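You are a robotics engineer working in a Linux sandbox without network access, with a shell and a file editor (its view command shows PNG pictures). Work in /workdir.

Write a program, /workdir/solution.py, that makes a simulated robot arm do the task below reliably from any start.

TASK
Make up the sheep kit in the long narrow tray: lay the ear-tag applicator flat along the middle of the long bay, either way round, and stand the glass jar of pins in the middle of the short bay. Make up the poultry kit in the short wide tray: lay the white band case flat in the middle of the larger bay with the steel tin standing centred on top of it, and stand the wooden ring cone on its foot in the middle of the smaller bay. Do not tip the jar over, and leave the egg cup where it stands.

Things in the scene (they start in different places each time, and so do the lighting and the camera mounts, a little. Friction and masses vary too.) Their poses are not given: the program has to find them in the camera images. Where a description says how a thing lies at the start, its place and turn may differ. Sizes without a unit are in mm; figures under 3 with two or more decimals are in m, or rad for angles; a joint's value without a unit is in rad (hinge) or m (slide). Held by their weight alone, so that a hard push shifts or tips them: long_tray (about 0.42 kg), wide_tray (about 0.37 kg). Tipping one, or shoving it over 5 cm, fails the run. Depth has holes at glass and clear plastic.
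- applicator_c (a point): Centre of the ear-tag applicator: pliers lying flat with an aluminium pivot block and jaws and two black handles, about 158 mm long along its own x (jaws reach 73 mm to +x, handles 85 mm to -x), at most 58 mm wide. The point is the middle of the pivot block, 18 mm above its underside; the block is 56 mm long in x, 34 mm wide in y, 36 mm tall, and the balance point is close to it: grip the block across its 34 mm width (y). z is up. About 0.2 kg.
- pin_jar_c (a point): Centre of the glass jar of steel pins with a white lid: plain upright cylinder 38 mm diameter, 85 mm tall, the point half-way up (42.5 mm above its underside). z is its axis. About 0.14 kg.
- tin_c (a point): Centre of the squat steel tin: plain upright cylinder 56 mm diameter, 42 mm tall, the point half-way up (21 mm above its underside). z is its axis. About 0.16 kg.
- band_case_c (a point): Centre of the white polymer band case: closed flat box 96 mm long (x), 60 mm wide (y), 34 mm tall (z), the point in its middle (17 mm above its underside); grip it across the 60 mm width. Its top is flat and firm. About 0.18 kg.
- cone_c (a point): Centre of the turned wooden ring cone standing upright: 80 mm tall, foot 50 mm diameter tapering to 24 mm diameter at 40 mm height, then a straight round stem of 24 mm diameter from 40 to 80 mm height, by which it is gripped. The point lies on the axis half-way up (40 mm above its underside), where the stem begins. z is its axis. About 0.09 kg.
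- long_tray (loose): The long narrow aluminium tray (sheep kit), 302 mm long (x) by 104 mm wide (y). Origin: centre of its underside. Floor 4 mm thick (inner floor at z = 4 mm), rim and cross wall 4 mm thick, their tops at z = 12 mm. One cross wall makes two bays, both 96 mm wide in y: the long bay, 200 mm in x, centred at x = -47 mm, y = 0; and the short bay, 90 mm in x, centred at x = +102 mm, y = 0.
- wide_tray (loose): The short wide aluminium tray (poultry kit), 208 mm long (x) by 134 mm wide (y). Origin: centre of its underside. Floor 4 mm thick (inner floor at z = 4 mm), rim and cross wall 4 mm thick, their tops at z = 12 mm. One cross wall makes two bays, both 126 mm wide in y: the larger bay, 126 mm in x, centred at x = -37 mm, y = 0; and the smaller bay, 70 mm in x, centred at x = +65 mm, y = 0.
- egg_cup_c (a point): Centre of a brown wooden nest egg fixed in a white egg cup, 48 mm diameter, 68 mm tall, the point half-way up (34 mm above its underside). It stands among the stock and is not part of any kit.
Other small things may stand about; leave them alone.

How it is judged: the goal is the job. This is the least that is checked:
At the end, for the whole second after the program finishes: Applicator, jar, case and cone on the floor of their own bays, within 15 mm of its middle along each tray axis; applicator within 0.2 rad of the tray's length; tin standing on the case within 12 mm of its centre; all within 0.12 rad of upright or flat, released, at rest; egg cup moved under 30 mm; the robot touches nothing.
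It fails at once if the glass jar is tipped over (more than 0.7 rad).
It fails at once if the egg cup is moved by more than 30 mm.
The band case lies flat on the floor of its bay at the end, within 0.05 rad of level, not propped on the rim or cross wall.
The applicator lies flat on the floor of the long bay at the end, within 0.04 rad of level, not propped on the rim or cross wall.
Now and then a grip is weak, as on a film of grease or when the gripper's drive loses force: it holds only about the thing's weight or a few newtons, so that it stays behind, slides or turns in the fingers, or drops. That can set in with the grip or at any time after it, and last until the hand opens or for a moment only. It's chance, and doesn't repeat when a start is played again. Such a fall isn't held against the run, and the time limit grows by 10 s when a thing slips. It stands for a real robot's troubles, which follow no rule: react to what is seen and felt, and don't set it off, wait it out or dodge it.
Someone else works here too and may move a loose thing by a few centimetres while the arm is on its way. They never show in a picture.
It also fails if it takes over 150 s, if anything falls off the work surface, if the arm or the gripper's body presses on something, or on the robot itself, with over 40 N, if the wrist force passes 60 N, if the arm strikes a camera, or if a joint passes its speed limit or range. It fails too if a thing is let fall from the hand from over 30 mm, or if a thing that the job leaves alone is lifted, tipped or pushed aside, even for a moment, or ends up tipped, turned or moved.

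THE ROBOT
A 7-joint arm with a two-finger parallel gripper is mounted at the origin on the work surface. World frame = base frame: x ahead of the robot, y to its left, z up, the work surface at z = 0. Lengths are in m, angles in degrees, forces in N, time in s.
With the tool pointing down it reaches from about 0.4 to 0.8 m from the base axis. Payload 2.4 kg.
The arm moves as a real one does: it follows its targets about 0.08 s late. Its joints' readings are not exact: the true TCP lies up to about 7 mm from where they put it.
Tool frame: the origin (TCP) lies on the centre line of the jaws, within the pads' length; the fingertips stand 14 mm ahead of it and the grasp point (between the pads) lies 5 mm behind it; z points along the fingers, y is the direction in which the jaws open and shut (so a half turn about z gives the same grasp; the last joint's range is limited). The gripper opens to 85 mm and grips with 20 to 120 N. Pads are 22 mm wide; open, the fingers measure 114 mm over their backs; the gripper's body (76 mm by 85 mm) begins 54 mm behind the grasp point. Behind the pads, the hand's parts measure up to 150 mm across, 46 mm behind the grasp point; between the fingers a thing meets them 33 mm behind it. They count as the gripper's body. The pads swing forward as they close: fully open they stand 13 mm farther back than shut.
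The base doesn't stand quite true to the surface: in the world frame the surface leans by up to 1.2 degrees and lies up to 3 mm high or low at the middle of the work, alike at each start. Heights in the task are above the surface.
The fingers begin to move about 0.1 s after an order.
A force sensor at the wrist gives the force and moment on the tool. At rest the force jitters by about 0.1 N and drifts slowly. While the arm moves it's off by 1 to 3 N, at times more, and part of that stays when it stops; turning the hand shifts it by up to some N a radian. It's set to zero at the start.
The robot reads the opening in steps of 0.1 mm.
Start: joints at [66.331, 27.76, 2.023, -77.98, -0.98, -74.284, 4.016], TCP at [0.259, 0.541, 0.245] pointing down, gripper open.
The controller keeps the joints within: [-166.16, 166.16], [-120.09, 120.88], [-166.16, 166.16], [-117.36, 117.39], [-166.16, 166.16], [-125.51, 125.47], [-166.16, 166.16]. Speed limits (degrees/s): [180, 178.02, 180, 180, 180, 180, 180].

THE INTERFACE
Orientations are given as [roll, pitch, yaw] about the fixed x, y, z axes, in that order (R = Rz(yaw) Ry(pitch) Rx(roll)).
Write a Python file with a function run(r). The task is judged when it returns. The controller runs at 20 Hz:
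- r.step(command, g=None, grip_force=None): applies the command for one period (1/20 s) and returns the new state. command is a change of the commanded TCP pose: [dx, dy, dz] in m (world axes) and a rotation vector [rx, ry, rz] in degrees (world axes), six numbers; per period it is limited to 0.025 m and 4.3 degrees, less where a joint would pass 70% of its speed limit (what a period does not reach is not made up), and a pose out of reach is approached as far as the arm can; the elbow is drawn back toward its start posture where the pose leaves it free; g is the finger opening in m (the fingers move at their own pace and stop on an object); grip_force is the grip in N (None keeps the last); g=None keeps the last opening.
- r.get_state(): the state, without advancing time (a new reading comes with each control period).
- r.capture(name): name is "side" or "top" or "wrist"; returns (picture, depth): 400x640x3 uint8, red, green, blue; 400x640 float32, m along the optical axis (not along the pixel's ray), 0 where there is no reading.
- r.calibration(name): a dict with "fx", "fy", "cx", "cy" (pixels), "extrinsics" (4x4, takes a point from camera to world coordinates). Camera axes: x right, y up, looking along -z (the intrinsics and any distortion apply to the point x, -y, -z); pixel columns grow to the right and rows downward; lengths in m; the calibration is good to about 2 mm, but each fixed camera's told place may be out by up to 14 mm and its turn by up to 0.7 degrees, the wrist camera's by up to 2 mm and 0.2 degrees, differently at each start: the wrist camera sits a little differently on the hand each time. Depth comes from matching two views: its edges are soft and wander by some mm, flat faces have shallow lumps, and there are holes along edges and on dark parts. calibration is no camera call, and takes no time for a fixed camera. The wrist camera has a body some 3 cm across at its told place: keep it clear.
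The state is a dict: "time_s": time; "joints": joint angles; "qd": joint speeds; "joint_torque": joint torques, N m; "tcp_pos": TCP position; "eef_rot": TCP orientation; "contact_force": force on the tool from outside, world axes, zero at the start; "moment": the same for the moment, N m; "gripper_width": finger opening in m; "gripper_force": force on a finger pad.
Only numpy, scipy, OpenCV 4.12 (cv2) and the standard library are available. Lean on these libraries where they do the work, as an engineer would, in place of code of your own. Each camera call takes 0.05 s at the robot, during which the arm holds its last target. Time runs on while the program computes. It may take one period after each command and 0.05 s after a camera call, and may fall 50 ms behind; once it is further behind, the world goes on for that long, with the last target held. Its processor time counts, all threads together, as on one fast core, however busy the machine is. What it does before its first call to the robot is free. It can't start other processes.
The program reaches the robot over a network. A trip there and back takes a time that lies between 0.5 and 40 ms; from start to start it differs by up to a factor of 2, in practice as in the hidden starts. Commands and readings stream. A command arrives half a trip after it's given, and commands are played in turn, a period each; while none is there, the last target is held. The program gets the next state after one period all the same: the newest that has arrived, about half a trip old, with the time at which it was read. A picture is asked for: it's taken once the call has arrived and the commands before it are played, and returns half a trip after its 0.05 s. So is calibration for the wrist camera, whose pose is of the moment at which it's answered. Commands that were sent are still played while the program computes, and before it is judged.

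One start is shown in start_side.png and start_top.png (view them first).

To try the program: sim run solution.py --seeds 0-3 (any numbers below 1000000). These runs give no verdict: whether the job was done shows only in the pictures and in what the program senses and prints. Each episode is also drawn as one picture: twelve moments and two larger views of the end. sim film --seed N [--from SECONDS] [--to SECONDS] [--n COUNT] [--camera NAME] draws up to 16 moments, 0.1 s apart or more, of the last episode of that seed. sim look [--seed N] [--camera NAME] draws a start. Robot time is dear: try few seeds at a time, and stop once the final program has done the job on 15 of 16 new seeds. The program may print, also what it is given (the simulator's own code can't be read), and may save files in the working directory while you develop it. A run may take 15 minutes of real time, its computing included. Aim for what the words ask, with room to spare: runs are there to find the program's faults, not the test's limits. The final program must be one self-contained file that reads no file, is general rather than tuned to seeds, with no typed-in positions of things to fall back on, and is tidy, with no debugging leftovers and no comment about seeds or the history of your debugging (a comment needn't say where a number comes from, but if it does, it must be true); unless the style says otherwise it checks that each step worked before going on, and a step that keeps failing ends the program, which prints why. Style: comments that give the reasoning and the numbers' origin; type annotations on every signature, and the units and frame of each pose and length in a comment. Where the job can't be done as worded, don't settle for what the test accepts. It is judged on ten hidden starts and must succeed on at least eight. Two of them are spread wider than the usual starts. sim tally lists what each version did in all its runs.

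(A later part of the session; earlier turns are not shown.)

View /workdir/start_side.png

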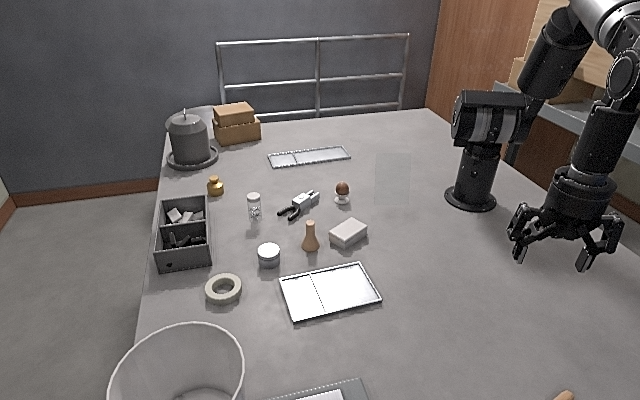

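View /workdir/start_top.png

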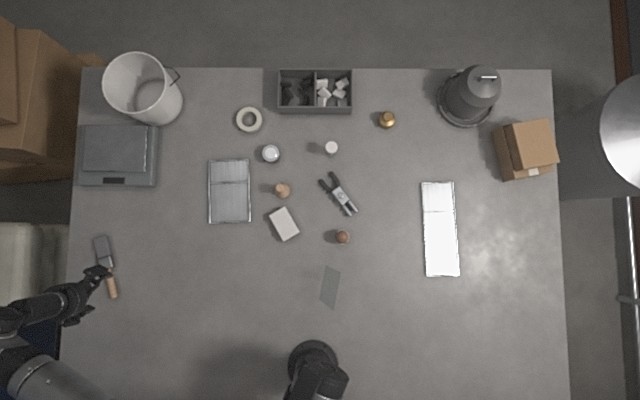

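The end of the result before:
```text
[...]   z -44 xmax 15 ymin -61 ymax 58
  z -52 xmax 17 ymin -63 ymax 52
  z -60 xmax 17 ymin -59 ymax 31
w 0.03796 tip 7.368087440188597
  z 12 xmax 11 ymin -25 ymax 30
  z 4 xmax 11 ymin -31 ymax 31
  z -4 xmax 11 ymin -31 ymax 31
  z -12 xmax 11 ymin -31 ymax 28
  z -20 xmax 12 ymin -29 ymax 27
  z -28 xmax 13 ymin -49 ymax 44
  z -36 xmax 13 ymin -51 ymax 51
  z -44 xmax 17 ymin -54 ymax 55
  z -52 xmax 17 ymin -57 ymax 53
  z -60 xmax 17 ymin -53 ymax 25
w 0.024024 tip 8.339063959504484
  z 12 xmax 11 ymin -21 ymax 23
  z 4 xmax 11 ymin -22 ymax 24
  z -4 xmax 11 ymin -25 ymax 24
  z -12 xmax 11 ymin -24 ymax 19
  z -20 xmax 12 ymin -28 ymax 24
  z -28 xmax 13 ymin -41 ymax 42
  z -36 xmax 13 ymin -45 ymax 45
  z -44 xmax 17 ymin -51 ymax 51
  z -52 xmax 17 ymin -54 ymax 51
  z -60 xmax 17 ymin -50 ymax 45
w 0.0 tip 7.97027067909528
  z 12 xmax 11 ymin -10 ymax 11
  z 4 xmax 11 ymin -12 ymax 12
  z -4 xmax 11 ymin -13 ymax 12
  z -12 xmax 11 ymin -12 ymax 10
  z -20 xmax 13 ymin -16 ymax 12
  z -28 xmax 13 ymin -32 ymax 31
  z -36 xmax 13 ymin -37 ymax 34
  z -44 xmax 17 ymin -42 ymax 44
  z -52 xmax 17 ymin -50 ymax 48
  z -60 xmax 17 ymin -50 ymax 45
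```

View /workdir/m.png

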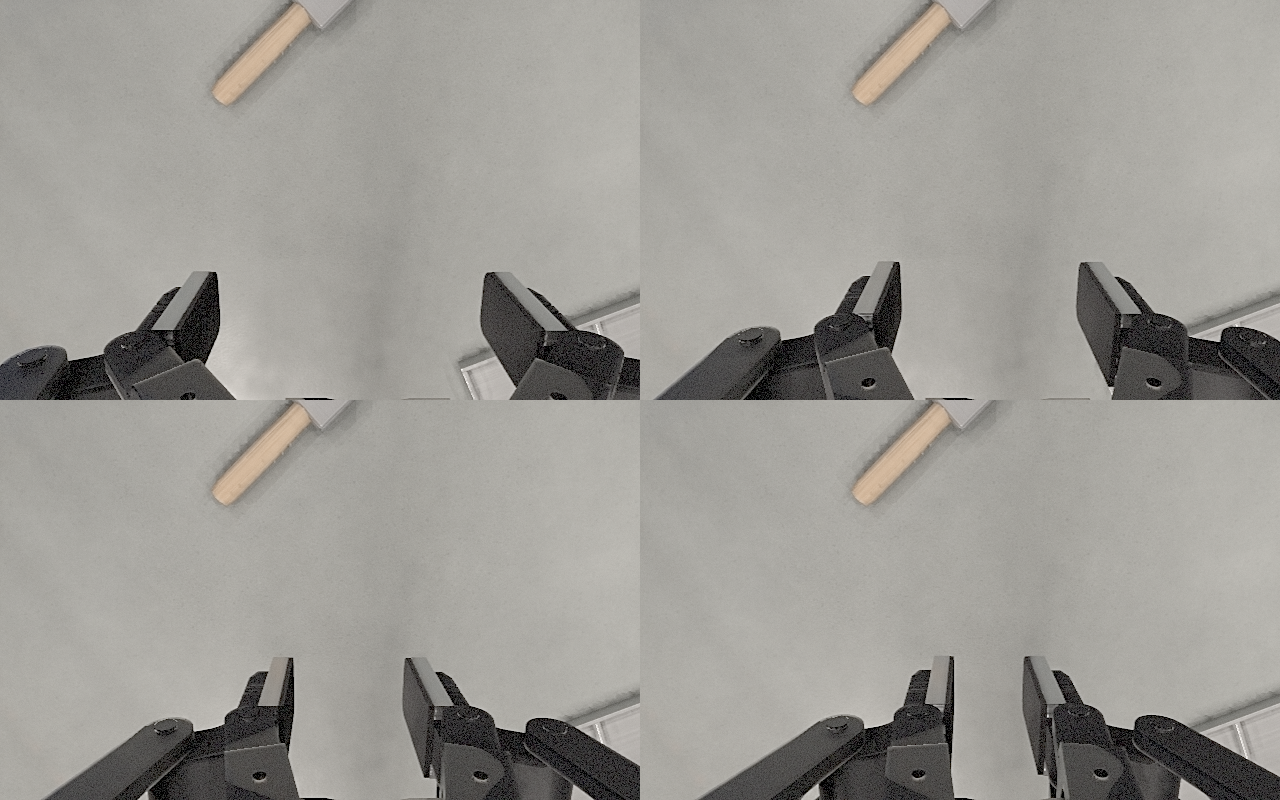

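```bash
cd /workdir; python3 - <<'E'
s=open('p1.py').read()
s=s.replace('''The top camera says roughly where everything is. Whatever the hand acts on is then measured again
with the wrist camera from close by, which shares the arm's joint errors and so cancels them.
''','''The top camera finds the trays and the clutter roughly. The wrist camera then picks out the stock by
its flat tops, and measures each thing and each bay again just before the hand acts on it: it shares
the arm's joint errors, so they cancel, and it notices what someone else has moved. Each grip is
checked by feel and by sight, each placing by sight, and what went wrong is done again.
''')
s=s.replace('''  tool    origin at the TCP, z along the fingers, y along the jaws' travel. The wrist camera is on
          the +x side, and the hand's yaw is that of tool x.
''','''  hand    origin at the TCP, x the tool's x (the wrist camera's side), y along the jaws' travel,
          z up, against the fingers. It is the tool frame turned half round about x.
''')
a=s.index('@dataclass(frozen=True)\nclass Face');b=s.index('def tray_shape')
s=s[:a]+'''@dataclass(frozen=True)
class Face:
    """A flat, roughly level patch, in the frame of the view that showed it."""
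    centre: Array                   # m
    size: tuple[float, float]       # m: long and short side of the enclosing rectangle
    yaw: float                      # rad: of the long side
    normal: Array
    fill: float                     # share of the rectangle that it covers
    outline: Array                  # m: corners of its convex hull
    whole: bool                     # not cut off by the hand or the picture's edge

    @property
    def spot(self) -> Spot:
        return Spot(self.centre[:2], self.yaw)

    @property
    def tilt(self) -> float:
        """From level, in rad."""
        return float(np.arccos(self.normal[2]))

    def misfit(self, item: Item) -> float:
        """How unlike the item's top this is. The real one scores about 0.3, other tops over 1."""
        lift = self.centre[2] - item.height
        # It may stand on the surface, on a tray's floor or partly on its rim; the tin also on the case.
        bases = [0.0] + [CASE.height] * (item is TIN)
        height = min(max(base - lift, (lift - base - 2 * FLOOR) / 2, 0.0) for base in bases)
        fill = self.fill - (np.pi / 4 if item.is_round else 0.95)
        return float(np.linalg.norm([height / 0.005, *np.subtract(self.size, item.face) / 0.010, fill / 0.25]))


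@dataclass
class View:
    """One depth picture, in the table frame or the hand frame."""
    points: Array       # m, for each pixel
    known: Array        # the pixels that count: no holes, hand or smeared edges
    pixel: Array        # m: size of each pixel at its depth
    hidden: Array       # the pixels that the hand and its load cover

    def height_map(self) -> Array:
        """Greatest height (m) in each map cell, NaN where nothing was seen."""
        points = self.points[self.known]
        heights = np.full(MAP_SHAPE, -np.inf, np.float32)
        np.maximum.at(heights, tuple(to_cell(points[:, :2]).T), points[:, 2])
        heights[[0, -1], :] = heights[:, [0, -1]] = -np.inf     # what lies off the map ended up here
        return np.where(np.isfinite(heights), heights, np.nan)

    def faces(self, low: float, high: float) -> list[Face]:
        """The flat tops between two heights (m)."""
        height = self.points[..., 2]
        between = self.known & (height > low) & (height < high)
        if not between.any():
            return []
        scale = float(np.median(self.pixel[between]))
        smooth = masked_blur(height, self.known, 0.0015 / scale)
        # A slope of 0.55 lets in a thing that is propped on a rim, and keeps out the cone's flank.
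        labels, _ = ndimage.label(between & (steepness(smooth, self.pixel) < 0.55))
        grow = int(np.ceil(0.007 / scale))      # pixels: the rounded-off band along an edge
        cutting = cv2.dilate(np.pad(self.hidden[1:-1, 1:-1], 1, constant_values=True).astype(np.uint8),
                             np.ones((5, 5))) > 0
        found = []
        for index, box in enumerate(ndimage.find_objects(labels), start=1):
            box = tuple(slice(max(s.start - grow, 0), s.stop + grow) for s in box)
            core, points = labels[box] == index, self.points[box]
            if not 0.008 ** 2 < (self.pixel[box][core] ** 2).sum() < 0.11 ** 2:
                continue
            abc = fit_plane(points[core], np.array([0.0, 0.0, np.median(points[core, 2])]), (0.02, 0.003, 0.0015))
            on_plane = np.abs(points[..., 2] - points[..., :2] @ abc[:2] - abc[2]) < 0.005
            around = cv2.distanceTransform((~ndimage.binary_fill_holes(core)).astype(np.uint8), cv2.DIST_L2, 3) <= grow
            top = ndimage.binary_opening(on_plane & self.known[box] & around, np.ones((3, 3)))
            if not top.any():
                continue
            hull = cv2.convexHull(np.ascontiguousarray(points[top, :2]) * 1000)     # mm
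            centre, sides, degrees = cv2.minAreaRect(hull)
            xy, outline = np.array(centre) / 1000, hull[:, 0] / 1000
            solid = min(top.sum() / cv2.contourArea(cv2.convexHull(np.argwhere(top))), 1.0)
            trim = 2 * float(np.median(self.pixel[box][core]))      # a pixel is lost at each edge
            found.append(Face(np.append(xy, abc @ [*xy, 1.0]), (max(sides) / 1000 + trim, min(sides) / 1000 + trim),
                              np.radians(degrees + 90 * (sides[1] > sides[0])), Surface(abc).normal,
                              solid * cv2.contourArea(hull) / max(sides[0] * sides[1], 1.0),
                              np.column_stack([outline, outline @ abc[:2] + abc[2]]), not cutting[box][top].any()))
        return found


'''+s[b:]
open('part1.py','w').write(s)
E
cat > part2.py <<'E'


def find_case(heights: Array, near: Spot) -> tuple[Spot, float]:
    """match_shape for the band case, blind to a tin that stands on it."""
    tall = ndimage.binary_dilation(heights > CASE.height + 0.014, iterations=2)
    return match_shape(np.where(tall, np.nan, heights), case_shape, np.hypot(*CASE.half),
                       near.yaw + np.radians(np.arange(-20, 21, 2)), near.xy)


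def covers(xy: Array, item: Item, spot: Spot, margin: float) -> Array:
    """Which table x, y (m) lie within margin (m) of the outline of the item at that spot."""
    local = to_local(xy, spot.xy, spot.yaw)
    if item.is_round:
        return np.linalg.norm(local, axis=-1) < item.half[0] + margin
    return (np.abs(local) < np.add(item.half, margin)).all(axis=-1)


# ---------------------------------------------------------------------------------- planning

@dataclass(frozen=True)
class Pose:
    """Of the hand, in the table frame: TCP x, y and height in m; yaw, then pitch about hand y, in rad."""
    xy: Array
    height: float
    yaw: float
    pitch: float = 0.0


@dataclass(frozen=True)
class Hold:
    """How an item sits between the fingers, with the hand pitched so that the item is level."""
    item: Item
    ahead: float        # m: its axis ahead of the TCP, toward the camera
    grip_height: float  # m: the TCP above its underside
    pitch: float = 0.0  # rad: of the hand
    aside: float = 0.0  # m: its axis along hand y; nothing once the jaws have centred it

    def hand_at(self, xy: Array, underside: float, yaw: float) -> Pose:
        """The hand pose that has the item level at xy, underside (table, m), at this hand yaw (rad)."""
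        return Pose(xy - self.ahead * heading(yaw), underside + self.grip_height, yaw, self.pitch)

    def slipped_from(self, before: Hold) -> bool:
        """Whether it has moved in the fingers by clearly more than the measuring noise."""
        slide = np.hypot(self.ahead - before.ahead, self.grip_height - before.grip_height)
        return bool(slide > 0.004 or abs(self.pitch - before.pitch) > 0.10)


@dataclass(frozen=True)
class Grip:
    """A way to take or leave an item."""
    hold: Hold
    pose: Pose
    opening: float      # m: on the way in or out
    clearance: float    # m: between the hand and the nearest other thing


FULL_OPENING = 0.085        # m
REACH = (0.40, 0.79)        # m from the base axis, from the task
TWIST = np.radians(135)     # of the hand against the arm's bearing: 30 degrees short of joint 7's stop
ROOMY = 0.012               # m: clearance beyond which more is no better
TIGHT = 0.002               # m: clearance below which a grip is not tried
GAP = 0.013                 # m: under the hand or its load when it passes over something
CARRY = RIM + GAP           # m: under a load; low, so that a fall is short


def hand_boxes(opening: float, closed: float) -> Array:
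    """The hand as it works between two openings (m): rows of centre x, half x, half y, underside (hand, m).

    Fingers, body and camera are sized from the task, the links from wrist depth pictures of them.
    """
    tips = 0.014 - 0.013 * (closed / FULL_OPENING) ** 3
    return np.array([[0.0, 0.011, opening / 2 + 0.0145, -tips],
                     [0.0, 0.014, opening / 2 + 0.026, 0.024],
                     [0.0, 0.019, max(opening / 2 + 0.033, 0.052), 0.034],
                     [0.0, 0.038, 0.043, 0.059],
                     [0.060, 0.030, 0.030, 0.100]])


def clearance(obstacles: Array, pose: Pose, boxes: Array) -> float:
    """Sideways gap (m, up to 30 mm) to the obstacle points (table, m) as the hand comes down to the pose."""
    local = to_local(obstacles[:, :2], pose.xy, pose.yaw)
    gap = 0.03
    for x, half_x, half_y, underside in boxes:
        level = local[obstacles[:, 2] > pose.height + underside - 0.003]
        outside = np.maximum(np.abs(level - [x, 0.0]) - [half_x, half_y], 0.0)
        gap = np.hypot(*outside.T).min(initial=gap)
    return float(gap)


def bearing(xy: Array) -> Any:
    """Direction (rad) of table x, y (m) from the robot's base."""
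    return np.arctan2(xy[..., 1], xy[..., 0])


def twist(pose: Pose) -> float:
    """The hand's yaw against the arm's bearing (rad), which is about joint 7's angle."""
    return float(wrap(pose.yaw - bearing(pose.xy)))


def best_grip(heights: Array, spot: Spot, underside: float, holds: list[Hold], yaws: Array, now: float) -> Grip:
    """Of these holds and hand yaws (rad) for an item at spot and underside (table, m), the roomiest.

    Among roomy ones it prefers a central hold, a wide opening and little turning from the twist now (rad).
    """
    item = holds[0].item
    near = (heights > 0.006) & (np.abs(MAP_XY - spot.xy) < 0.15).all(axis=-1)
    obstacles = np.column_stack([MAP_XY[near], heights[near]])
    best, best_score = None, -np.inf
    for hold in holds:
        for play in (0.012, 0.006):     # m: between each pad and the item
            opening = min(item.width + 2 * play, FULL_OPENING)
            boxes = hand_boxes(opening, item.width)
            for yaw in yaws:
                pose = hold.hand_at(spot.xy, underside, yaw)
                if abs(twist(pose)) > TWIST:
                    continue
                gap = clearance(obstacles, pose, boxes)
                score = (min(gap, ROOMY) + 0.1 * gap + 0.4 * play - 0.12 * abs(hold.ahead)
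                         - 0.3 * abs(hold.grip_height - item.grip_height)
                         - 0.0012 * abs(twist(pose) - now) - 0.0008 * abs(twist(pose)))
                if score > best_score:
                    best, best_score = Grip(hold, pose, opening, gap), score
    return best


def pick_options(item: Item, spot: Spot) -> tuple[list[Hold], Array]:
    """The holds and hand yaws (rad) with which the item at that spot can be taken."""
    if item.is_round:
        aheads, yaws = [0.0], bearing(spot.xy) + np.radians(np.arange(-130, 131, 10))
    else:
        # The pads may sit anywhere along the case, or along the applicator's block.
        reach = item.face[0] / 2 - 0.016
        aheads, yaws = np.linspace(-reach, reach, 9), spot.yaw + np.array([0.0, np.pi])
    return [Hold(item, ahead, item.grip_height + up) for ahead in aheads for up in (0.0, 0.006)], yaws


def place_yaws(item: Item, spot: Spot) -> Array:
    """The hand yaws (rad) at which the item may be left at that spot. The case's bay is square."""
    step = 10 if item.is_round else 90 if item is CASE else 180
    return spot.yaw + np.radians(np.arange(0, 360, step))


def footprint(boxes: Array) -> Array:
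    """Points (hand, m) at most 12 mm apart over the undersides of the boxes."""
    def span(half: float) -> Array:
        return np.linspace(-half, half, int(np.ceil(half / 0.006)) + 1)
    return np.array([(x + dx, dy, z) for x, half_x, half_y, z in boxes for dx in span(half_x) for dy in span(half_y)])


def plan_route(heights: Array, start: Pose, goal: Pose, boxes: Array) -> tuple[Array, Array]:
    """A curve from start to goal that goes round things where it can, rather than over them.

    Returns its points as rows of table x, y (m) and yaw (rad), and the least TCP height (m) at each.
    """
    length = float(np.linalg.norm(goal.xy - start.xy))
    u = np.linspace(0, 1, int(length / 0.015 + abs(twist(goal) - twist(start)) / 0.15) + 8)[:, None]
    bends = np.array([np.zeros(2)] + [size * min(length / 0.2, 1.0) * heading(angle)
                                      for size in (0.10, 0.22) for angle in np.radians(np.arange(0, 360, 60))])
    line = start.xy + u * (goal.xy - start.xy)
    curves = (line + 3 * u * (1 - u) ** 2 * bends[:, None, None] + 3 * u ** 2 * (1 - u) * bends[:, None])
    curves = curves.reshape(-1, len(u), 2)
    yaws = bearing(curves) + twist(start) + u[:, 0] * (twist(goal) - twist(start))

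    # Near the ends the map is fresh and the hand slow, so it may pass closer than in between.
    margins = np.array([0.009, 0.018, 0.030])
    discs = [cv2.getStructuringElement(cv2.MORPH_ELLIPSE, (2 * round(m / CELL) + 1,) * 2) for m in margins]
    swollen = np.array([cv2.dilate(heights, disc) for disc in discs])
    to_end = np.minimum(np.linalg.norm(curves - start.xy, axis=-1), np.linalg.norm(curves - goal.xy, axis=-1))
    level = np.digitize(to_end, [0.04, 0.09])
    body = footprint(boxes).astype(np.float32)
    swept = ((curves @ [1, 1j]).astype(np.complex64)[..., None] - np.complex64(MAP_ORIGIN @ [1, 1j])
             + np.exp(1j * yaws).astype(np.complex64)[..., None] * (body[:, 0] + 1j * body[:, 1])) / CELL
    rows = np.clip((swept.real + 0.5).astype(np.int32), 0, MAP_SHAPE[0] - 1)
    cols = np.clip((swept.imag + 0.5).astype(np.int32), 0, MAP_SHAPE[1] - 1)
    needed = (swollen[level[..., None], rows, cols] - body[:, 2]).max(axis=-1) + GAP

    wanted = np.minimum(start.height + u[:, 0] * (goal.height - start.height), goal.height + 0.0 * u[:, 0])
    wanted = start.height + u[:, 0] * (goal.height - start.height)
    climb = np.maximum(needed - wanted, 0.0)
    steps = np.linalg.norm(np.diff(curves, axis=1), axis=-1)
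    radius = np.linalg.norm(curves, axis=-1)
    ends = radius[0, [0, -1]]
    strays = np.maximum(min(REACH[0] + 0.02, ends.min()) - radius, radius - max(REACH[1] - 0.03, ends.max()))
    cost = ((steps * (1 + 40 * climb[:, 1:])).sum(axis=1) + 4 * climb.max(axis=1)
            + 100 * np.maximum(strays, 0.0).max(axis=1))
    best = int(cost.argmin())
    return np.column_stack([curves[best], yaws[best]]), wanted + climb[best]


# ---------------------------------------------------------------------------------- moving

PERIOD = 0.05                   # s
FREE_SPEED = 0.35               # m/s with an empty hand; the controller allows 0.5
CARRY_SPEED = 0.20              # m/s with a load
NEAR_SPEED = 0.06               # m/s with the fingers beside a thing
TOUCH_SPEED = 0.010             # m/s: meeting the surface at this speed was measured to give 15 N
TURN_SPEED = np.radians(65)     # rad/s; the controller allows 86 degrees a second
GRIP_FORCE = 45.0               # N: over twenty times the heaviest item's weight
BUMP = 9.0                      # N: three times the sensor's usual error in motion
TOUCH = 3.0                     # N: above that error at a crawl
HAND_TO_TOOL = Rotation.from_euler("x", np.pi)


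class Arm:
    """Smooth, guarded motion between poses in the table frame."""

    def __init__(self, robot: Any, surface: Surface) -> None:
        self.robot = robot
        self.surface = surface
        self.state = robot.get_state()
        self.position, self.rotation = self.measured()      # the commanded hand pose (world, m)
        self.opening = FULL_OPENING                         # m, commanded

    def measured(self) -> tuple[Array, Rotation]:
        """The hand's position (world, m) and orientation, as the joints read."""
        tool = Rotation.from_euler("xyz", self.state["eef_rot"], degrees=True)
        return np.array(self.state["tcp_pos"]), tool * HAND_TO_TOOL

    @property
    def pose(self) -> Pose:
        """The commanded pose."""
        x, y, height = self.surface.to_table(self.position)
        yaw, pitch, _ = (self.surface.lean.inv() * self.rotation).as_euler("ZYX")
        return Pose(np.array([x, y]), height, yaw, pitch)

    @property
    def force(self) -> Array:
        """On the tool (world, N)."""
        return np.array(self.state["contact_force"])

    @property
    def width(self) -> float:
        """Measured opening (m)."""
        return float(self.state["gripper_width"])

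    def step(self, pose: Pose | None = None) -> None:
        """Command this pose, or the last one, for one period."""
        position, rotation = self.position, self.rotation
        if pose is not None:
            position = self.surface.to_world(np.append(pose.xy, pose.height))
            rotation = self.surface.lean * Rotation.from_euler("ZY", [pose.yaw, pose.pitch])
        change = np.append(position - self.position, (rotation * self.rotation.inv()).as_rotvec(degrees=True))
        self.position, self.rotation = position, rotation
        self.state = self.robot.step(change, self.opening, GRIP_FORCE)

    def wait(self, seconds: float) -> None:
        for _ in range(round(seconds / PERIOD)):
            self.step()

    def follow(self, path: Array, speed: float, going_well: Callable[[], bool] | None = None) -> bool:
        """Run along rows of x, y, height (table, m), yaw and pitch (rad) at up to speed (m/s).

        Brakes and returns False when going_well says no. On a bump it backs off and raises Failure.
        """
        moves = np.diff(path, axis=0)
        spans = np.maximum(np.linalg.norm(moves[:, :3], axis=1) / speed, np.hypot(*moves[:, 3:].T) / TURN_SPEED)
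        times = np.append(0.0, np.cumsum(spans + 1e-6))
        # Averaging the clock over a window ramps the speed without leaving the path.
        window = np.hanning(int(np.clip(speed * 40, 6, 12)))
        ticks = np.linspace(0, times[-1], int(np.ceil(times[-1] / PERIOD)) + 1)
        clock = np.convolve(np.pad(ticks, len(window) - 2, mode="edge"), window / window.sum(), "valid")[1:]
        rows = np.column_stack([np.interp(clock, times, column) for column in path.T])
        poses = [Pose(row[:2], *row[2:]) for row in rows]
        quiet = self.force
        for index, pose in enumerate(poses):
            self.step(pose)
            if np.linalg.norm(self.force - quiet) > BUMP:
                for earlier in poses[max(index - 6, 0):index][::-2]:
                    self.step(earlier)
                self.wait(0.3)
                raise Failure("the hand ran into something")
            if going_well is not None and not going_well():
                self.wait(0.3)
                return False
        return True

    def move(self, goal: Pose, speed: float) -> None:
        """Go straight to the pose at up to speed (m/s)."""
        start = self.pose
        yaw = start.yaw + bearing(goal.xy) + twist(goal) - bearing(start.xy) - twist(start)
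        self.follow(np.array([[*start.xy, start.height, start.yaw, start.pitch],
                              [*goal.xy, goal.height, yaw, goal.pitch]]), speed)

    def move_vertically(self, height: float, speed: float) -> None:
        """Go to this TCP height (table, m) at up to speed (m/s)."""
        self.move(replace(self.pose, height=height), speed)

    def travel(self, goal: Pose, heights: Array, boxes: Array, speed: float,
               going_well: Callable[[], bool] | None = None) -> bool:
        """Go to the pose with the boxes (hand, m) clear of the height map (m); returns as follow does."""
        start = self.pose
        route, least = plan_route(heights, start, goal, boxes)
        along = np.append(0.0, np.cumsum(np.linalg.norm(np.diff(route * [1, 1, 0.1], axis=0), axis=1)))
        # Ramps at 45 degrees up to each high place and down from it, rounded off from above.
        height = (least - np.abs(along[:, None] - along)).max(axis=1)
        height = np.maximum(height, ndimage.gaussian_filter1d(height, 1.5, mode="nearest"))
        path = np.column_stack([route[:, :2], height, route[:, 2], np.linspace(start.pitch, goal.pitch, len(route))])
        path = np.vstack([path[0], path, path[-1]])
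        path[0, 2], path[-1, 2] = start.height, goal.height
        return self.follow(path, speed, going_well)

    def settle(self) -> bool:
        """Let the arm catch up. Returns whether it got there; if not, go on from where it is."""
        for count in range(12):
            self.step()
            position, rotation = self.measured()
            arrived = (np.linalg.norm(position - self.position) < 0.004
                       and (rotation * self.rotation.inv()).magnitude() < 0.02)
            if arrived and count >= 2 and np.abs(self.state["qd"]).max() < 1.5:     # degrees/s
                return True
        if not arrived:
            self.position, self.rotation = position, rotation
        return bool(arrived)

    def set_jaws(self, opening: float) -> None:
        """Order this opening (m) and wait until the fingers have stopped."""
        self.opening = opening
        self.wait(0.15)
        for _ in range(25):
            before = self.width
            self.step()
            if abs(self.width - before) < 0.0003:
                break

    def touch_down(self, lowest: float) -> bool:
        """Creep down until something bears the hand, or to the lowest TCP height (table, m)."""
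        quiet, pose = self.force[2], self.pose
        while pose.height > lowest:
            pose = replace(pose, height=pose.height - TOUCH_SPEED * PERIOD)
            self.step(pose)
            if self.force[2] - quiet > TOUCH:
                return True
        return False


# ---------------------------------------------------------------------------------- the scene

GOOD_FACE = 0.9         # misfit up to which a top is taken for the item's
GOOD_MATCH = 0.5        # correlation from which a tray or the case counts as found
SURVEY_HEIGHT = 0.33    # m: of the TCP; the wrist camera then takes in about 0.65 by 0.45 m
LOOK_HEIGHT = 0.16      # m: of the TCP; the fingers clear the tallest item by 57 mm


class Scene:
    """What is known about the work surface, kept up to date from the cameras."""

    def __init__(self, robot: Any) -> None:
        self.robot = robot
        self.items: dict[Item, Face] = {}
        self.trays: dict[Tray, Spot] = {}
        self.seen = np.full(MAP_SHAPE, np.nan, np.float32)      # m: heights from the wrist camera
        self.arm = Arm(robot, Surface(np.zeros(3)))
        self.overview = self.look_from_top()                    # m: heights from the top camera

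    def look_from_top(self) -> Array:
        """Find the surface and the trays. Returns a cautious height map (m) of everything else."""
        calibration = self.robot.calibration("top")
        depth = clean_depth([self.robot.capture("top")[1] for _ in range(3)])
        world, pixel = unproject(depth, calibration), depth / calibration["fx"]
        known = (depth > 0) & (steepness(depth, pixel) < 4)
        within_reach = known & (np.linalg.norm(world[..., :2], axis=-1) < REACH[1]) & (world[..., 0] > 0.2)
        self.arm.surface = Surface(fit_plane(world[within_reach][::7], np.zeros(3), (0.04, 0.015, 0.006, 0.003)))
        points = self.arm.surface.to_table(world)

        # The arm itself is in the picture: it is what stands high along the line from base to hand.
        hand = self.arm.pose.xy
        local = to_local(points[..., :2], np.zeros(2), bearing(hand))
        own = (points[..., 2] > 0.1) & (np.abs(local[..., 1]) < 0.13) & (local[..., 0] < np.linalg.norm(hand) + 0.13)
        heights = View(points, known & ~own & (points[..., 2] > -0.008), pixel, own).height_map()
        for tray in (LONG_TRAY, WIDE_TRAY):
            reachable = np.where(np.linalg.norm(MAP_XY, axis=-1) < REACH[1] + 0.1, heights, np.nan)
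            self.trays[tray], _ = find_tray(reachable, tray, np.radians(np.arange(0, 180, 4)))

        # Clear plastic gives no depth. A hole too big to be the jar's is taken for a tall pane.
        holes = ndimage.binary_opening(depth == 0, np.ones((5, 5)))
        labels, _ = ndimage.label(holes)
        pane = holes & (np.bincount(labels.ravel())[labels] > 250)
        camera = np.asarray(calibration["extrinsics"])[:3, 3]
        rays = unproject(np.ones_like(depth), calibration)[pane] - camera
        self.panes = np.zeros(MAP_SHAPE, np.float32)
        self.panes[tuple(to_cell(camera[:2] - rays[:, :2] * camera[2] / rays[:, 2:]).T)] = 0.2
        # This camera's told pose is off by a centimetre or two, so all that it shows is swollen.
        disc = cv2.getStructuringElement(cv2.MORPH_ELLIPSE, (11, 11))
        self.panes = cv2.dilate(self.panes, disc)
        return cv2.dilate(np.nan_to_num(heights), disc)

    def heights(self, without: Item | None = None) -> Array:
        """The obstacle height map (m), leaving out one item if asked."""
        surveyed = cv2.morphologyEx(np.isfinite(self.seen).astype(np.uint8), cv2.MORPH_CLOSE, np.ones((15, 15)))
        heights = np.where(surveyed > 0, np.nan_to_num(self.seen), self.overview)
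        if without is not None:
            heights[self.cells_of(without, heights)] = 0.0
        return np.maximum(heights, self.panes)

    def cells_of(self, item: Item, heights: Array) -> Array:
        """The cells of a height map (m) that the item accounts for, soft edges included."""
        face = self.items[item]
        return covers(MAP_XY, item, face.spot, 0.007) & ~(heights > face.centre[2] + 0.010)

    def forget(self, item: Item) -> None:
        """Take the item out of the map, as it may no longer be there."""
        self.seen[self.cells_of(item, self.seen)] = 0.0

    def capture(self) -> tuple[View, View]:
        """A wrist picture in the world frame and in the hand frame, with the hand itself masked."""
        depth = clean_depth([self.robot.capture("wrist")[1]])
        calibration = self.robot.calibration("wrist")
        self.arm.state = self.robot.get_state()
        world, pixel = unproject(depth, calibration), depth / calibration["fx"]
        position, rotation = self.arm.measured()
        local = (world - position.astype(np.float32)) @ rotation.as_matrix().astype(np.float32)
        x, y, z = np.moveaxis(local, -1, 0)
        fingers = (np.abs(x) < 0.022) & (np.abs(y) > self.arm.width / 2 - 0.002) & (np.abs(y) < 0.085) & (z > -0.016)
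        palm = (np.abs(x) < 0.045) & (np.abs(y) < 0.085) & (z > 0.034)
        hidden = cv2.dilate(((fingers | palm) & (depth > 0)).astype(np.uint8), np.ones((11, 11))) > 0
        # Depth is smeared along the line of sight at each edge: such pixels show nothing real.
        known = (depth > 0) & (steepness(depth, pixel) < 4) & ~hidden
        return View(world, known, pixel, hidden), View(local, known, pixel, hidden)

    def level(self, world: View) -> View:
        """Fit the surface to a wrist picture, and return that picture in the table frame."""
        surface = self.arm.surface
        points = world.points[::4, ::4][world.known[::4, ::4]].astype(float)
        for tray, spot in self.trays.items():
            inside = (np.abs(to_local(points[:, :2], spot.xy, spot.yaw)) < [tray.length / 2, tray.width / 2]).all(axis=1)
            points[inside, 2] -= FLOOR
        above = surface.to_table(points)[:, 2]
        ground = np.abs(above) < 0.025
        if ground.sum() > 200:
            abc = surface.abc + [0.0, 0.0, np.median(above[ground])]
            # From low down too little of the surface shows to tell its lean.
            if self.arm.pose.height > 0.12:
                abc = fit_plane(points, abc, (0.006, 0.003, 0.0015))
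            self.arm.surface = Surface(abc)
        return replace(world, points=self.arm.surface.to_table(world.points))

    def remember(self, view: View) -> Array:
        """Put a view (table frame) into the map, and return its own height map (m)."""
        heights = view.height_map()
        self.seen = np.where(np.isfinite(heights), heights, self.seen)
        return heights

    def look(self) -> tuple[Array, list[Face]]:
        """Look with the empty hand: the height map (m) and the whole tops in this one picture."""
        self.arm.settle()
        view = self.level(self.capture()[0])
        return self.remember(view), [face for face in view.faces(0.029, 0.105) if face.whole]

    def look_past(self, hold: Hold) -> tuple[Array, Hold | None]:
        """Look with a load: the height map (m) of what is round it, and how it now sits, if it does."""
        self.arm.settle()
        world, local = self.capture()
        now = measure_hold(local, hold, self.arm.width)
        x, y, z = np.moveaxis(local.points, -1, 0)
        item, known = hold.item, now or hold
        load = ((np.abs(x - known.ahead) < item.half[0] + 0.012) & (np.abs(y) < item.half[1] + 0.008)
                & (z > -known.grip_height - 0.003 - abs(known.pitch) * item.half[0]) & (world.pixel > 0))
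        load = cv2.dilate(load.astype(np.uint8), np.ones((15, 15))) > 0
        return self.remember(self.level(replace(world, known=world.known & ~load))), now

    def update_item(self, item: Item, faces: list[Face]) -> bool:
        """Take the top most like the item's for it, if there is one."""
        face = min(faces, key=lambda f: f.misfit(item), default=None)
        if face is None or face.misfit(item) > GOOD_FACE:
            return False
        self.items[item] = face
        return True

    def update_tray(self, tray: Tray, heights: Array, either_way: bool = False) -> bool:
        """Find the tray in a height map (m) near where it was, if asked also turned end for end."""
        spot = self.trays[tray]
        yaws = spot.yaw + np.radians(np.arange(-18, 19, 3))
        spot, _ = find_tray(heights, tray, np.append(yaws, yaws + np.pi) if either_way else yaws, spot.xy)
        spot, correlation = find_tray(heights, tray, spot.yaw + np.radians(np.arange(-2, 2.1, 1)), spot.xy)
        if correlation >= GOOD_MATCH:
            self.trays[tray] = spot
        return correlation >= GOOD_MATCH

    def update_case(self, heights: Array) -> bool:
        """Find the case in a height map (m) near where it was, although the tin hides part of it."""
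        face = self.items[CASE]
        spot, correlation = find_case(heights, face.spot)
        if correlation >= GOOD_MATCH:
            self.items[CASE] = replace(face, centre=np.append(spot.xy, face.centre[2]), yaw=spot.yaw)
        return correlation >= GOOD_MATCH

    def goal(self, item: Item) -> tuple[Spot, float]:
        """Where the item belongs, and the height of its underside there (table, m)."""
        if item is TIN:
            return self.items[CASE].spot, FLOOR + CASE.height
        tray = self.trays[item.tray]
        return Spot(tray.xy + item.bay_x * heading(tray.yaw), tray.yaw), FLOOR

    def fault(self, item: Item) -> str | None:
        """What is wrong with where the item was last seen. The limits are about half the task's."""
        face, (spot, underside) = self.items[item], self.goal(item)
        off = np.abs(to_local(face.centre[:2], spot.xy, spot.yaw)).max()
        if off > (0.006 if item is TIN else 0.008):
            return f"it is {off * 1000:.0f} mm from its place"
        # Propped on a wall, an item's middle stands some 4 mm high. Small tops show their tilt poorly.
        if abs(face.centre[2] - item.height - underside) > 0.003 or face.tilt > (0.08 if item.is_round else 0.035):
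            return "it is not flat on its floor"
        if not item.is_round and abs(wrap(face.yaw - spot.yaw, np.pi / 2 if item is CASE else np.pi)) > 0.1:
            return "it lies askew"
        return None


def measure_hold(local: View, expected: Hold, width: float) -> Hold | None:
    """How the item sits between or just below jaws of this width (m), from a view in the hand frame.

    The far end of its top may be out of the picture, so its place is taken from the near edge.
    """
    item = expected.item
    top = item.height - expected.grip_height
    between = local.known & (np.abs(local.points[..., 1]) < width / 2 + 0.004)
    faces = [face for face in replace(local, known=between).faces(top - 0.030, top + 0.020)
             if np.ptp(face.outline[:, 1]) > 0.65 * item.face[1] and face.size[0] < item.face[0] + 0.012
             and abs(face.centre[0] - expected.ahead) < item.face[0] / 2 + 0.012
             and face.outline[:, 1].min() < 0 < face.outline[:, 1].max()]
    if not faces:
        return None
    face = max(faces, key=lambda f: f.size[0] * f.size[1] * f.fill)
    pitch = -np.arctan2(face.normal[0], face.normal[2])
    pitch = float(pitch) if abs(pitch) > 0.04 else 0.0      # less is within the noise of a small top
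    x, y, z = Rotation.from_euler("y", pitch).apply(face.outline).T
    return Hold(item, x.max() - item.face[0] / 2, item.height - z.mean(), pitch, (y.min() + y.max()) / 2)


# ---------------------------------------------------------------------------------- the work

ATTEMPTS = 5            # for each item
LAST_START = 135.0      # s: an attempt begun later would overrun the 150 s


class Worker:
    """Finds, moves and checks the items."""

    def __init__(self, robot: Any) -> None:
        self.scene = Scene(robot)
        self.arm = self.scene.arm
        self.failures = dict.fromkeys(ITEMS, 0)

    def hover(self, xy: Array, height: float, yaw: float | None = None) -> None:
        """Take the open hand over xy at this height (table, m), or as near as it reaches easily."""
        radius = np.linalg.norm(xy)
        xy = xy * np.clip(radius, REACH[0], np.sqrt(REACH[1] ** 2 - height ** 2)) / radius
        self.arm.opening = FULL_OPENING
        self.arm.travel(Pose(xy, height, bearing(xy) if yaw is None else yaw), self.scene.heights(),
                        hand_boxes(FULL_OPENING, 0.0), FREE_SPEED)

    def survey(self) -> None:
        """Look over one tray, the ground between and the other tray."""
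        scene = self.scene
        first, last = sorted(scene.trays, key=lambda tray: -bearing(scene.trays[tray].xy))
        # The hand stands 50 mm beyond what it looks at, which puts that clear of the fingers.
        bearings = np.linspace(bearing(scene.trays[first].xy), bearing(scene.trays[last].xy), 4)
        radii = [np.linalg.norm(scene.trays[first].xy) + 0.05, 0.64, 0.64, np.linalg.norm(scene.trays[last].xy) + 0.05]
        faces = []
        for tray, angle, radius in zip((first, None, None, last), bearings, radii):
            self.hover(radius * heading(angle), SURVEY_HEIGHT)
            heights, in_view = scene.look()
            faces += in_view
            if tray is not None and not scene.update_tray(tray, heights, either_way=True):
                raise Failure(f"the {tray.name} is not where the top camera shows it")
        for item in ITEMS:
            if not scene.update_item(item, faces):
                self.search(item, self.arm.pose.xy)

    def search(self, item: Item, near: Array) -> None:
        """Look for the item all over the reach, starting from near (table, m)."""
        stations = [radius * heading(angle) for radius in (0.52, 0.70) for angle in np.radians(np.arange(-45, 46, 18))]
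        while stations:
            near = stations.pop(int(np.linalg.norm(np.array(stations) - near, axis=1).argmin()))
            self.hover(near, SURVEY_HEIGHT)
            if self.scene.update_item(item, self.scene.look()[1]):
                return
        raise Failure(f"no upright {item.name} is to be seen")

    def plan_pick(self, item: Item) -> Grip:
        face = self.scene.items[item]
        return best_grip(self.scene.heights(without=item), face.spot, face.centre[2] - item.height,
                         *pick_options(item, face.spot), twist(self.arm.pose))

    def plan_place(self, hold: Hold, spot: Spot, underside: float, heights: Array) -> Grip:
        """The best way to leave a load at spot and underside (table, m), given the height map (m)."""
        return best_grip(heights, spot, underside, [hold], place_yaws(hold.item, spot), twist(self.arm.pose))

    def choose(self, items: list[Item]) -> Item:
        """The first item with room for the hand at both ends, or else the one with most."""
        room = {}
        for item in items:
            if item is TIN and CASE in items:
                continue
            pick = self.plan_pick(item)
            place = self.plan_place(pick.hold, *self.scene.goal(item), self.scene.heights(without=item))
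            room[item] = min(pick.clearance, 2 * place.clearance)
            if room[item] >= ROOMY - CELL:
                return item
        return max(room, key=room.get)

    def find_again(self, item: Item) -> None:
        """Look for the item from where the hand is, then from higher up, then everywhere."""
        scene = self.scene
        scene.forget(item)
        if scene.update_item(item, scene.look()[1]):
            return
        self.hover(self.arm.pose.xy, SURVEY_HEIGHT - 0.05)
        if not scene.update_item(item, scene.look()[1]):
            self.search(item, self.arm.pose.xy)

    def approach(self, item: Item) -> Grip:
        """Bring the open fingers down round the item."""
        arm, scene = self.arm, self.scene
        grip = self.plan_pick(item)
        self.hover(scene.items[item].centre[:2], LOOK_HEIGHT, grip.pose.yaw)
        self.find_again(item)
        grip = self.plan_pick(item)
        if grip.clearance < TIGHT:
            raise Failure("there is no room for the fingers")
        arm.opening = grip.opening
        arm.travel(replace(grip.pose, height=LOOK_HEIGHT - 0.03), scene.heights(), hand_boxes(FULL_OPENING, 0.0),
                   FREE_SPEED)

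        # A last look with the fingertips just above its top, in case it was moved in the meantime.
        top = scene.items[item].centre[2]
        arm.move(replace(grip.pose, height=top + 0.026), CARRY_SPEED)
        if not arm.settle():
            raise Failure("it is out of reach")
        below = measure_hold(scene.capture()[1], replace(grip.hold, grip_height=item.height + 0.026), arm.width)
        if below is None or abs(below.ahead - grip.hold.ahead) > 0.007 or abs(below.aside) > 0.005:
            raise Failure("it was moved as the hand came down")
        arm.move(grip.pose, NEAR_SPEED)
        if not arm.settle():
            raise Failure("it is out of reach")
        return grip

    def pick(self, item: Item) -> Hold:
        """Grip the item and lift it to carrying height."""
        arm, scene = self.arm, self.scene
        grip = self.approach(item)
        arm.set_jaws(0.0)
        hold = measure_hold(scene.capture()[1], grip.hold, arm.width)
        if hold is None or abs(arm.width - item.width) > 0.005:
            arm.set_jaws(grip.opening)
            raise Failure("the fingers did not close on it")
        scene.forget(item)
        underside = arm.pose.height - hold.grip_height
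        arm.move_vertically(arm.pose.height + CARRY - min(underside, RIM), NEAR_SPEED * 1.5)
        _, lifted = scene.look_past(hold)
        if lifted is None or lifted.slipped_from(hold):
            if lifted is not None:
                self.lower(lifted, underside)
            arm.set_jaws(grip.opening)
            raise Failure("it slipped as it was lifted")
        return lifted

    def lower(self, hold: Hold, underside: float) -> bool:
        """Lower the load to where its underside should meet something (table, m), and feel for that."""
        arm = self.arm
        height = underside + hold.grip_height
        if arm.pose.height > height + 0.005:
            arm.move(replace(arm.pose, height=height + 0.004, pitch=hold.pitch), NEAR_SPEED * 0.6)
            arm.settle()
        return arm.touch_down(height - 0.006)

    def load_boxes(self, hold: Hold) -> Array:
        """hand_boxes with the load as one more box."""
        item = hold.item
        return np.vstack([hand_boxes(item.width, item.width), [hold.ahead, *item.half, -hold.grip_height]])

    def carry(self, hold: Hold, goal: Pose) -> tuple[Array, Hold]:
        """Take the load to the hand pose. Returns the height map (m) seen there and how the load sits."""
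        arm, width = self.arm, self.arm.width
        arm.travel(goal, self.scene.heights(), self.load_boxes(hold), CARRY_SPEED, lambda: arm.width > width - 0.003)
        heights, now = self.scene.look_past(hold)
        if now is None or arm.width < width - 0.003:
            arm.set_jaws(hold.item.width + 0.012)
            raise Failure("it slipped out on the way")
        return heights, now

    def place(self, hold: Hold) -> None:
        """Carry the load to where it belongs, set it down and let go."""
        arm, scene, item = self.arm, self.scene, hold.item
        for _ in range(4):
            spot, underside = scene.goal(item)
            grip = self.plan_place(hold, spot, underside, scene.heights())
            # The applicator's bay is so long that its end wall shows only from a little way back.
            back = 0.03 * (item is APPLICATOR) * heading(grip.pose.yaw)
            over = replace(grip.pose, xy=grip.pose.xy - back, height=grip.pose.height + CARRY - FLOOR)
            heights, hold = self.carry(hold, over)
            found = scene.update_case(heights) if item is TIN else scene.update_tray(item.tray, heights)
            moved = np.linalg.norm(scene.goal(item)[0].xy - spot.xy)
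            if found and moved < 0.015:
                break
        else:
            raise Failure("its place is not to be seen")
        spot, underside = scene.goal(item)
        yaws = place_yaws(item, spot)
        yaw = yaws[np.abs(wrap(yaws - grip.pose.yaw)).argmin()]
        arm.move(hold.hand_at(spot.xy, underside + CARRY - FLOOR, yaw), NEAR_SPEED * 1.5)
        self.lower(hold, underside)
        arm.set_jaws(grip.opening)

    def withdraw(self) -> None:
        """Rise straight up to where the hand clears the stock, and open it."""
        if self.arm.pose.height < LOOK_HEIGHT:
            self.arm.move_vertically(LOOK_HEIGHT, CARRY_SPEED)
        self.arm.set_jaws(FULL_OPENING)

    def check(self, item: Item) -> str | None:
        """Look at the item and its place in one picture, and say what is wrong, if anything."""
        scene = self.scene
        for height in (None, SURVEY_HEIGHT - 0.08):
            if height is not None:
                self.hover(scene.goal(item)[0].xy, height)
            heights, faces = scene.look()
            placed = scene.update_case(heights) if item is TIN else scene.update_tray(item.tray, heights)
            if scene.update_item(item, faces) and placed:
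                return scene.fault(item)
        return "it is not to be seen at its place"

    def deliver(self, item: Item) -> bool:
        """One attempt at the item."""
        if self.arm.state["time_s"] > LAST_START:
            raise Failure(f"no time is left for the {item.name}")
        try:
            self.place(self.pick(item))
            self.withdraw()
            fault = self.check(item)
        except Failure as failure:
            fault = str(failure)
            self.withdraw()
            self.find_again(item)
        if fault is None:
            return True
        self.failures[item] += 1
        print(f"{self.arm.state['time_s']:.0f} s, {item.name}: {fault}")
        if self.failures[item] >= ATTEMPTS:
            raise Failure(f"the {item.name} went wrong {ATTEMPTS} times")
        return False

    def inspect(self) -> list[Item]:
        """Look over both trays once more, and return the items that are not right."""
        scene, wrong = self.scene, []
        for tray in sorted(scene.trays, key=lambda t: np.linalg.norm(scene.trays[t].xy - self.arm.pose.xy)):
            xy = scene.trays[tray].xy
            self.hover(xy + 0.04 * heading(bearing(xy)), SURVEY_HEIGHT - 0.05)
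            heights, faces = scene.look()
            scene.update_tray(tray, heights)
            for item in ITEMS:
                if item.tray is tray:
                    found = scene.update_case(heights) if item is CASE else scene.update_item(item, faces)
                    if not found or scene.fault(item):
                        wrong.append(item)
        return wrong

    def work(self) -> None:
        self.survey()
        todo = list(ITEMS)
        while todo:
            item = self.choose(todo)
            if self.deliver(item):
                todo.remove(item)
            if not todo:
                todo = self.inspect()


def run(r: Any) -> None:
    """Do the job, or stop and say why not."""
    try:
        Worker(r).work()
        print("Both kits are made up.")
    except Failure as failure:
        print(f"Stopped: {failure}.")
E
sed -i '/wanted = np.minimum(start.height/d' part2.py
cat part1.py part2.py > solution.py
cat > dbg_tail.py <<'E'

# ---- development logging
import pickle as _pk, time as _tm, traceback as _tb
class _Rec:
    def __init__(s,r): s.r=r; s.log=[]; s.caps=[]; s.ev=[]
    def step(s,c,g=None,f=None):
        st=s.r.step(c,g,f); s.log.append((np.array(c),g,st)); return st
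    def get_state(s): return s.r.get_state()
    def capture(s,n):
        o=s.r.capture(n); s.caps.append([n,o[0],o[1],None,s.r.get_state()]); return o
    def calibration(s,n):
        c=s.r.calibration(n)
        if n=='wrist' and s.caps: s.caps[-1][3]=c
        return c
_R=None
def _f(o):
    if isinstance(o,Hold): return f"Hold(a={o.ahead*1e3:.1f} g={o.grip_height*1e3:.1f} p={o.pitch:.3f} s={o.aside*1e3:.1f})"
    if isinstance(o,Grip): return f"Grip({_f(o.hold)} r={np.linalg.norm(o.pose.xy):.3f} tw={np.degrees(twist(o.pose)):.0f} o={o.opening*1e3:.0f} c={o.clearance*1e3:.0f})"
    if isinstance(o,Spot): return f"Spot({np.round(o.xy*1e3,1)} {np.degrees(o.yaw):.1f})"
    if isinstance(o,tuple): return ' '.join(_f(x) for x in o)
    if isinstance(o,(Item,Tray)): return o.name
    if isinstance(o,float): return f"{o:.3f}"
    return str(o)
def _ev(m): _R.ev.append(f"{_R.get_state()['time_s']:.2f} {m}")
def _w(cls,n,extra=None):
    fn=getattr(cls,n) if cls else globals()[n]
    def g(*a,**k):
        o=fn(*a,**k); _ev(f"{n} {_f(o)} {extra(o,*a) if extra else ''}"); return o
    setattr(cls,n,g) if cls else globals().__setitem__(n,g)
def _fl(o,s,it):
    f=s.items[it];sp,u=s.goal(it)
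    m=f"{it.name} off={np.round(to_local(f.centre[:2],sp.xy,sp.yaw)*1e3,1)} dz={(f.centre[2]-it.height-u)*1e3:.1f} tilt={f.tilt:.3f} yaw={wrap(f.yaw-sp.yaw,np.pi/2)*(not it.is_round):.3f}"
    return m
_w(None,'measure_hold');_w(None,'match_shape');_w(Worker,'choose');_w(Worker,'plan_pick');_w(Worker,'plan_place');_w(Arm,'touch_down',lambda o,s,l:f"{(s.pose.height-l-.006)*1e3:.1f} F={np.round(s.force,1)}")
_w(Scene,'fault',_fl);_w(Scene,'update_item',lambda o,s,it,F:f"{it.name} {sorted(round(f.misfit(it),2) for f in F)[:4]} {np.round(s.items[it].centre*1e3,1) if o else ''}")
_w(Arm,'travel');_w(Arm,'set_jaws',lambda o,s,w:f"{s.width*1e3:.1f}")
_run=run
def run(r):
    global _R
    _R=_Rec(r); tag=f"{_tm.time():.3f}"[-9:]
    try: _run(_R)
    except Exception: print(_tb.format_exc())
    print('log',tag)
    for e in _R.ev[-8:]:
        if 'fault' in e: print(e)
    open(f'/workdir/d/{tag}.txt','w').write('\n'.join(_R.ev)+'\n')
    _pk.dump((_R.log,_R.caps),open(f'/workdir/d/{tag}.pkl','wb'))
E
cat > t2.py <<'E'
from solution import *
import glob,pickle,time
class F:
    def __init__(s,fr,c): s.fr=list(fr);s.c=c
    def get_state(s): return pickle.load(open(glob.glob('d/p0*')[0],'rb'))['s']
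    def calibration(s,n): return s.c
    def capture(s,n): return s.fr.pop()
from v import col
import solution
o_=solution.find_tray
def ft(*a):
    o=o_(*a);print(a[1].name,np.round(o[0].xy,3),round(np.degrees(o[0].yaw)),round(o[1],2),end=' | ');return o
solution.find_tray=ft
ims=[]
for f in sorted(glob.glob('d/t_*')):
    sc=Scene(F(*pickle.load(open(f,'rb'))));print()
    H=sc.heights();o=col(H,H*0+1)
    for tr,s in sc.trays.items(): cv2.line(o,tuple(int(a) for a in to_cell(s.xy-heading(s.yaw)*tr.length/2)[::-1]),tuple(int(a) for a in to_cell(s.xy+heading(s.yaw)*tr.length/2)[::-1]),(255,255,255))
    ims.append(o)
cv2.imwrite('m.png',np.vstack([np.hstack(ims[i:i+4]) for i in range(0,16,4)]))
E
python3 t2.py
```

View /workdir/m.png

```text
long tray [ 0.43  -0.257] 0 0.64 | wide tray [0.476 0.291] 168 0.65 | 
long tray [ 0.391 -0.39 ] 0 0.72 | wide tray [0.373 0.237] 0 0.74 | 
long tray [ 0.496 -0.411] 8 0.77 | wide tray [0.574 0.366] 168 0.77 | 
long tray [ 0.391 -0.377] 168 0.62 | wide tray [0.496 0.345] 172 0.64 | 
long tray [0.361 0.424] 16 0.67 | wide tray [ 0.43  -0.436] 8 0.81 | 
long tray [0.367 0.402] 168 0.72 | wide tray [ 0.448 -0.359] 172 0.67 | 
long tray [0.517 0.331] 172 0.63 | wide tray [ 0.437 -0.422] 176 0.69 | 
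long tray [ 0.376 -0.373] 176 0.75 | wide tray [0.444 0.415] 4 0.77 | 
long tray [0.391 0.399] 176 0.72 | wide tray [ 0.565 -0.304] 176 0.77 | 
long tray [ 0.375 -0.471] 168 0.6 | wide tray [0.44  0.274] 8 0.71 | 
long tray [ 0.553 -0.377] 0 0.64 | wide tray [0.414 0.459] 0 0.74 | 
long tray [ 0.517 -0.431] 8 0.77 | wide tray [0.385 0.228] 0 0.73 | 
long tray [ 0.514 -0.272] 4 0.64 | wide tray [0.408 0.291] 8 0.75 | 
long tray [0.406 0.384] 12 0.71 | wide tray [ 0.45  -0.402] 172 0.7 | 
long tray [ 0.524 -0.267] 12 0.79 | wide tray [0.389 0.291] 176 0.72 | 
long tray [0.403 0.395] 172 0.76 | wide tray [ 0.545 -0.397] 168 0.71 |
```

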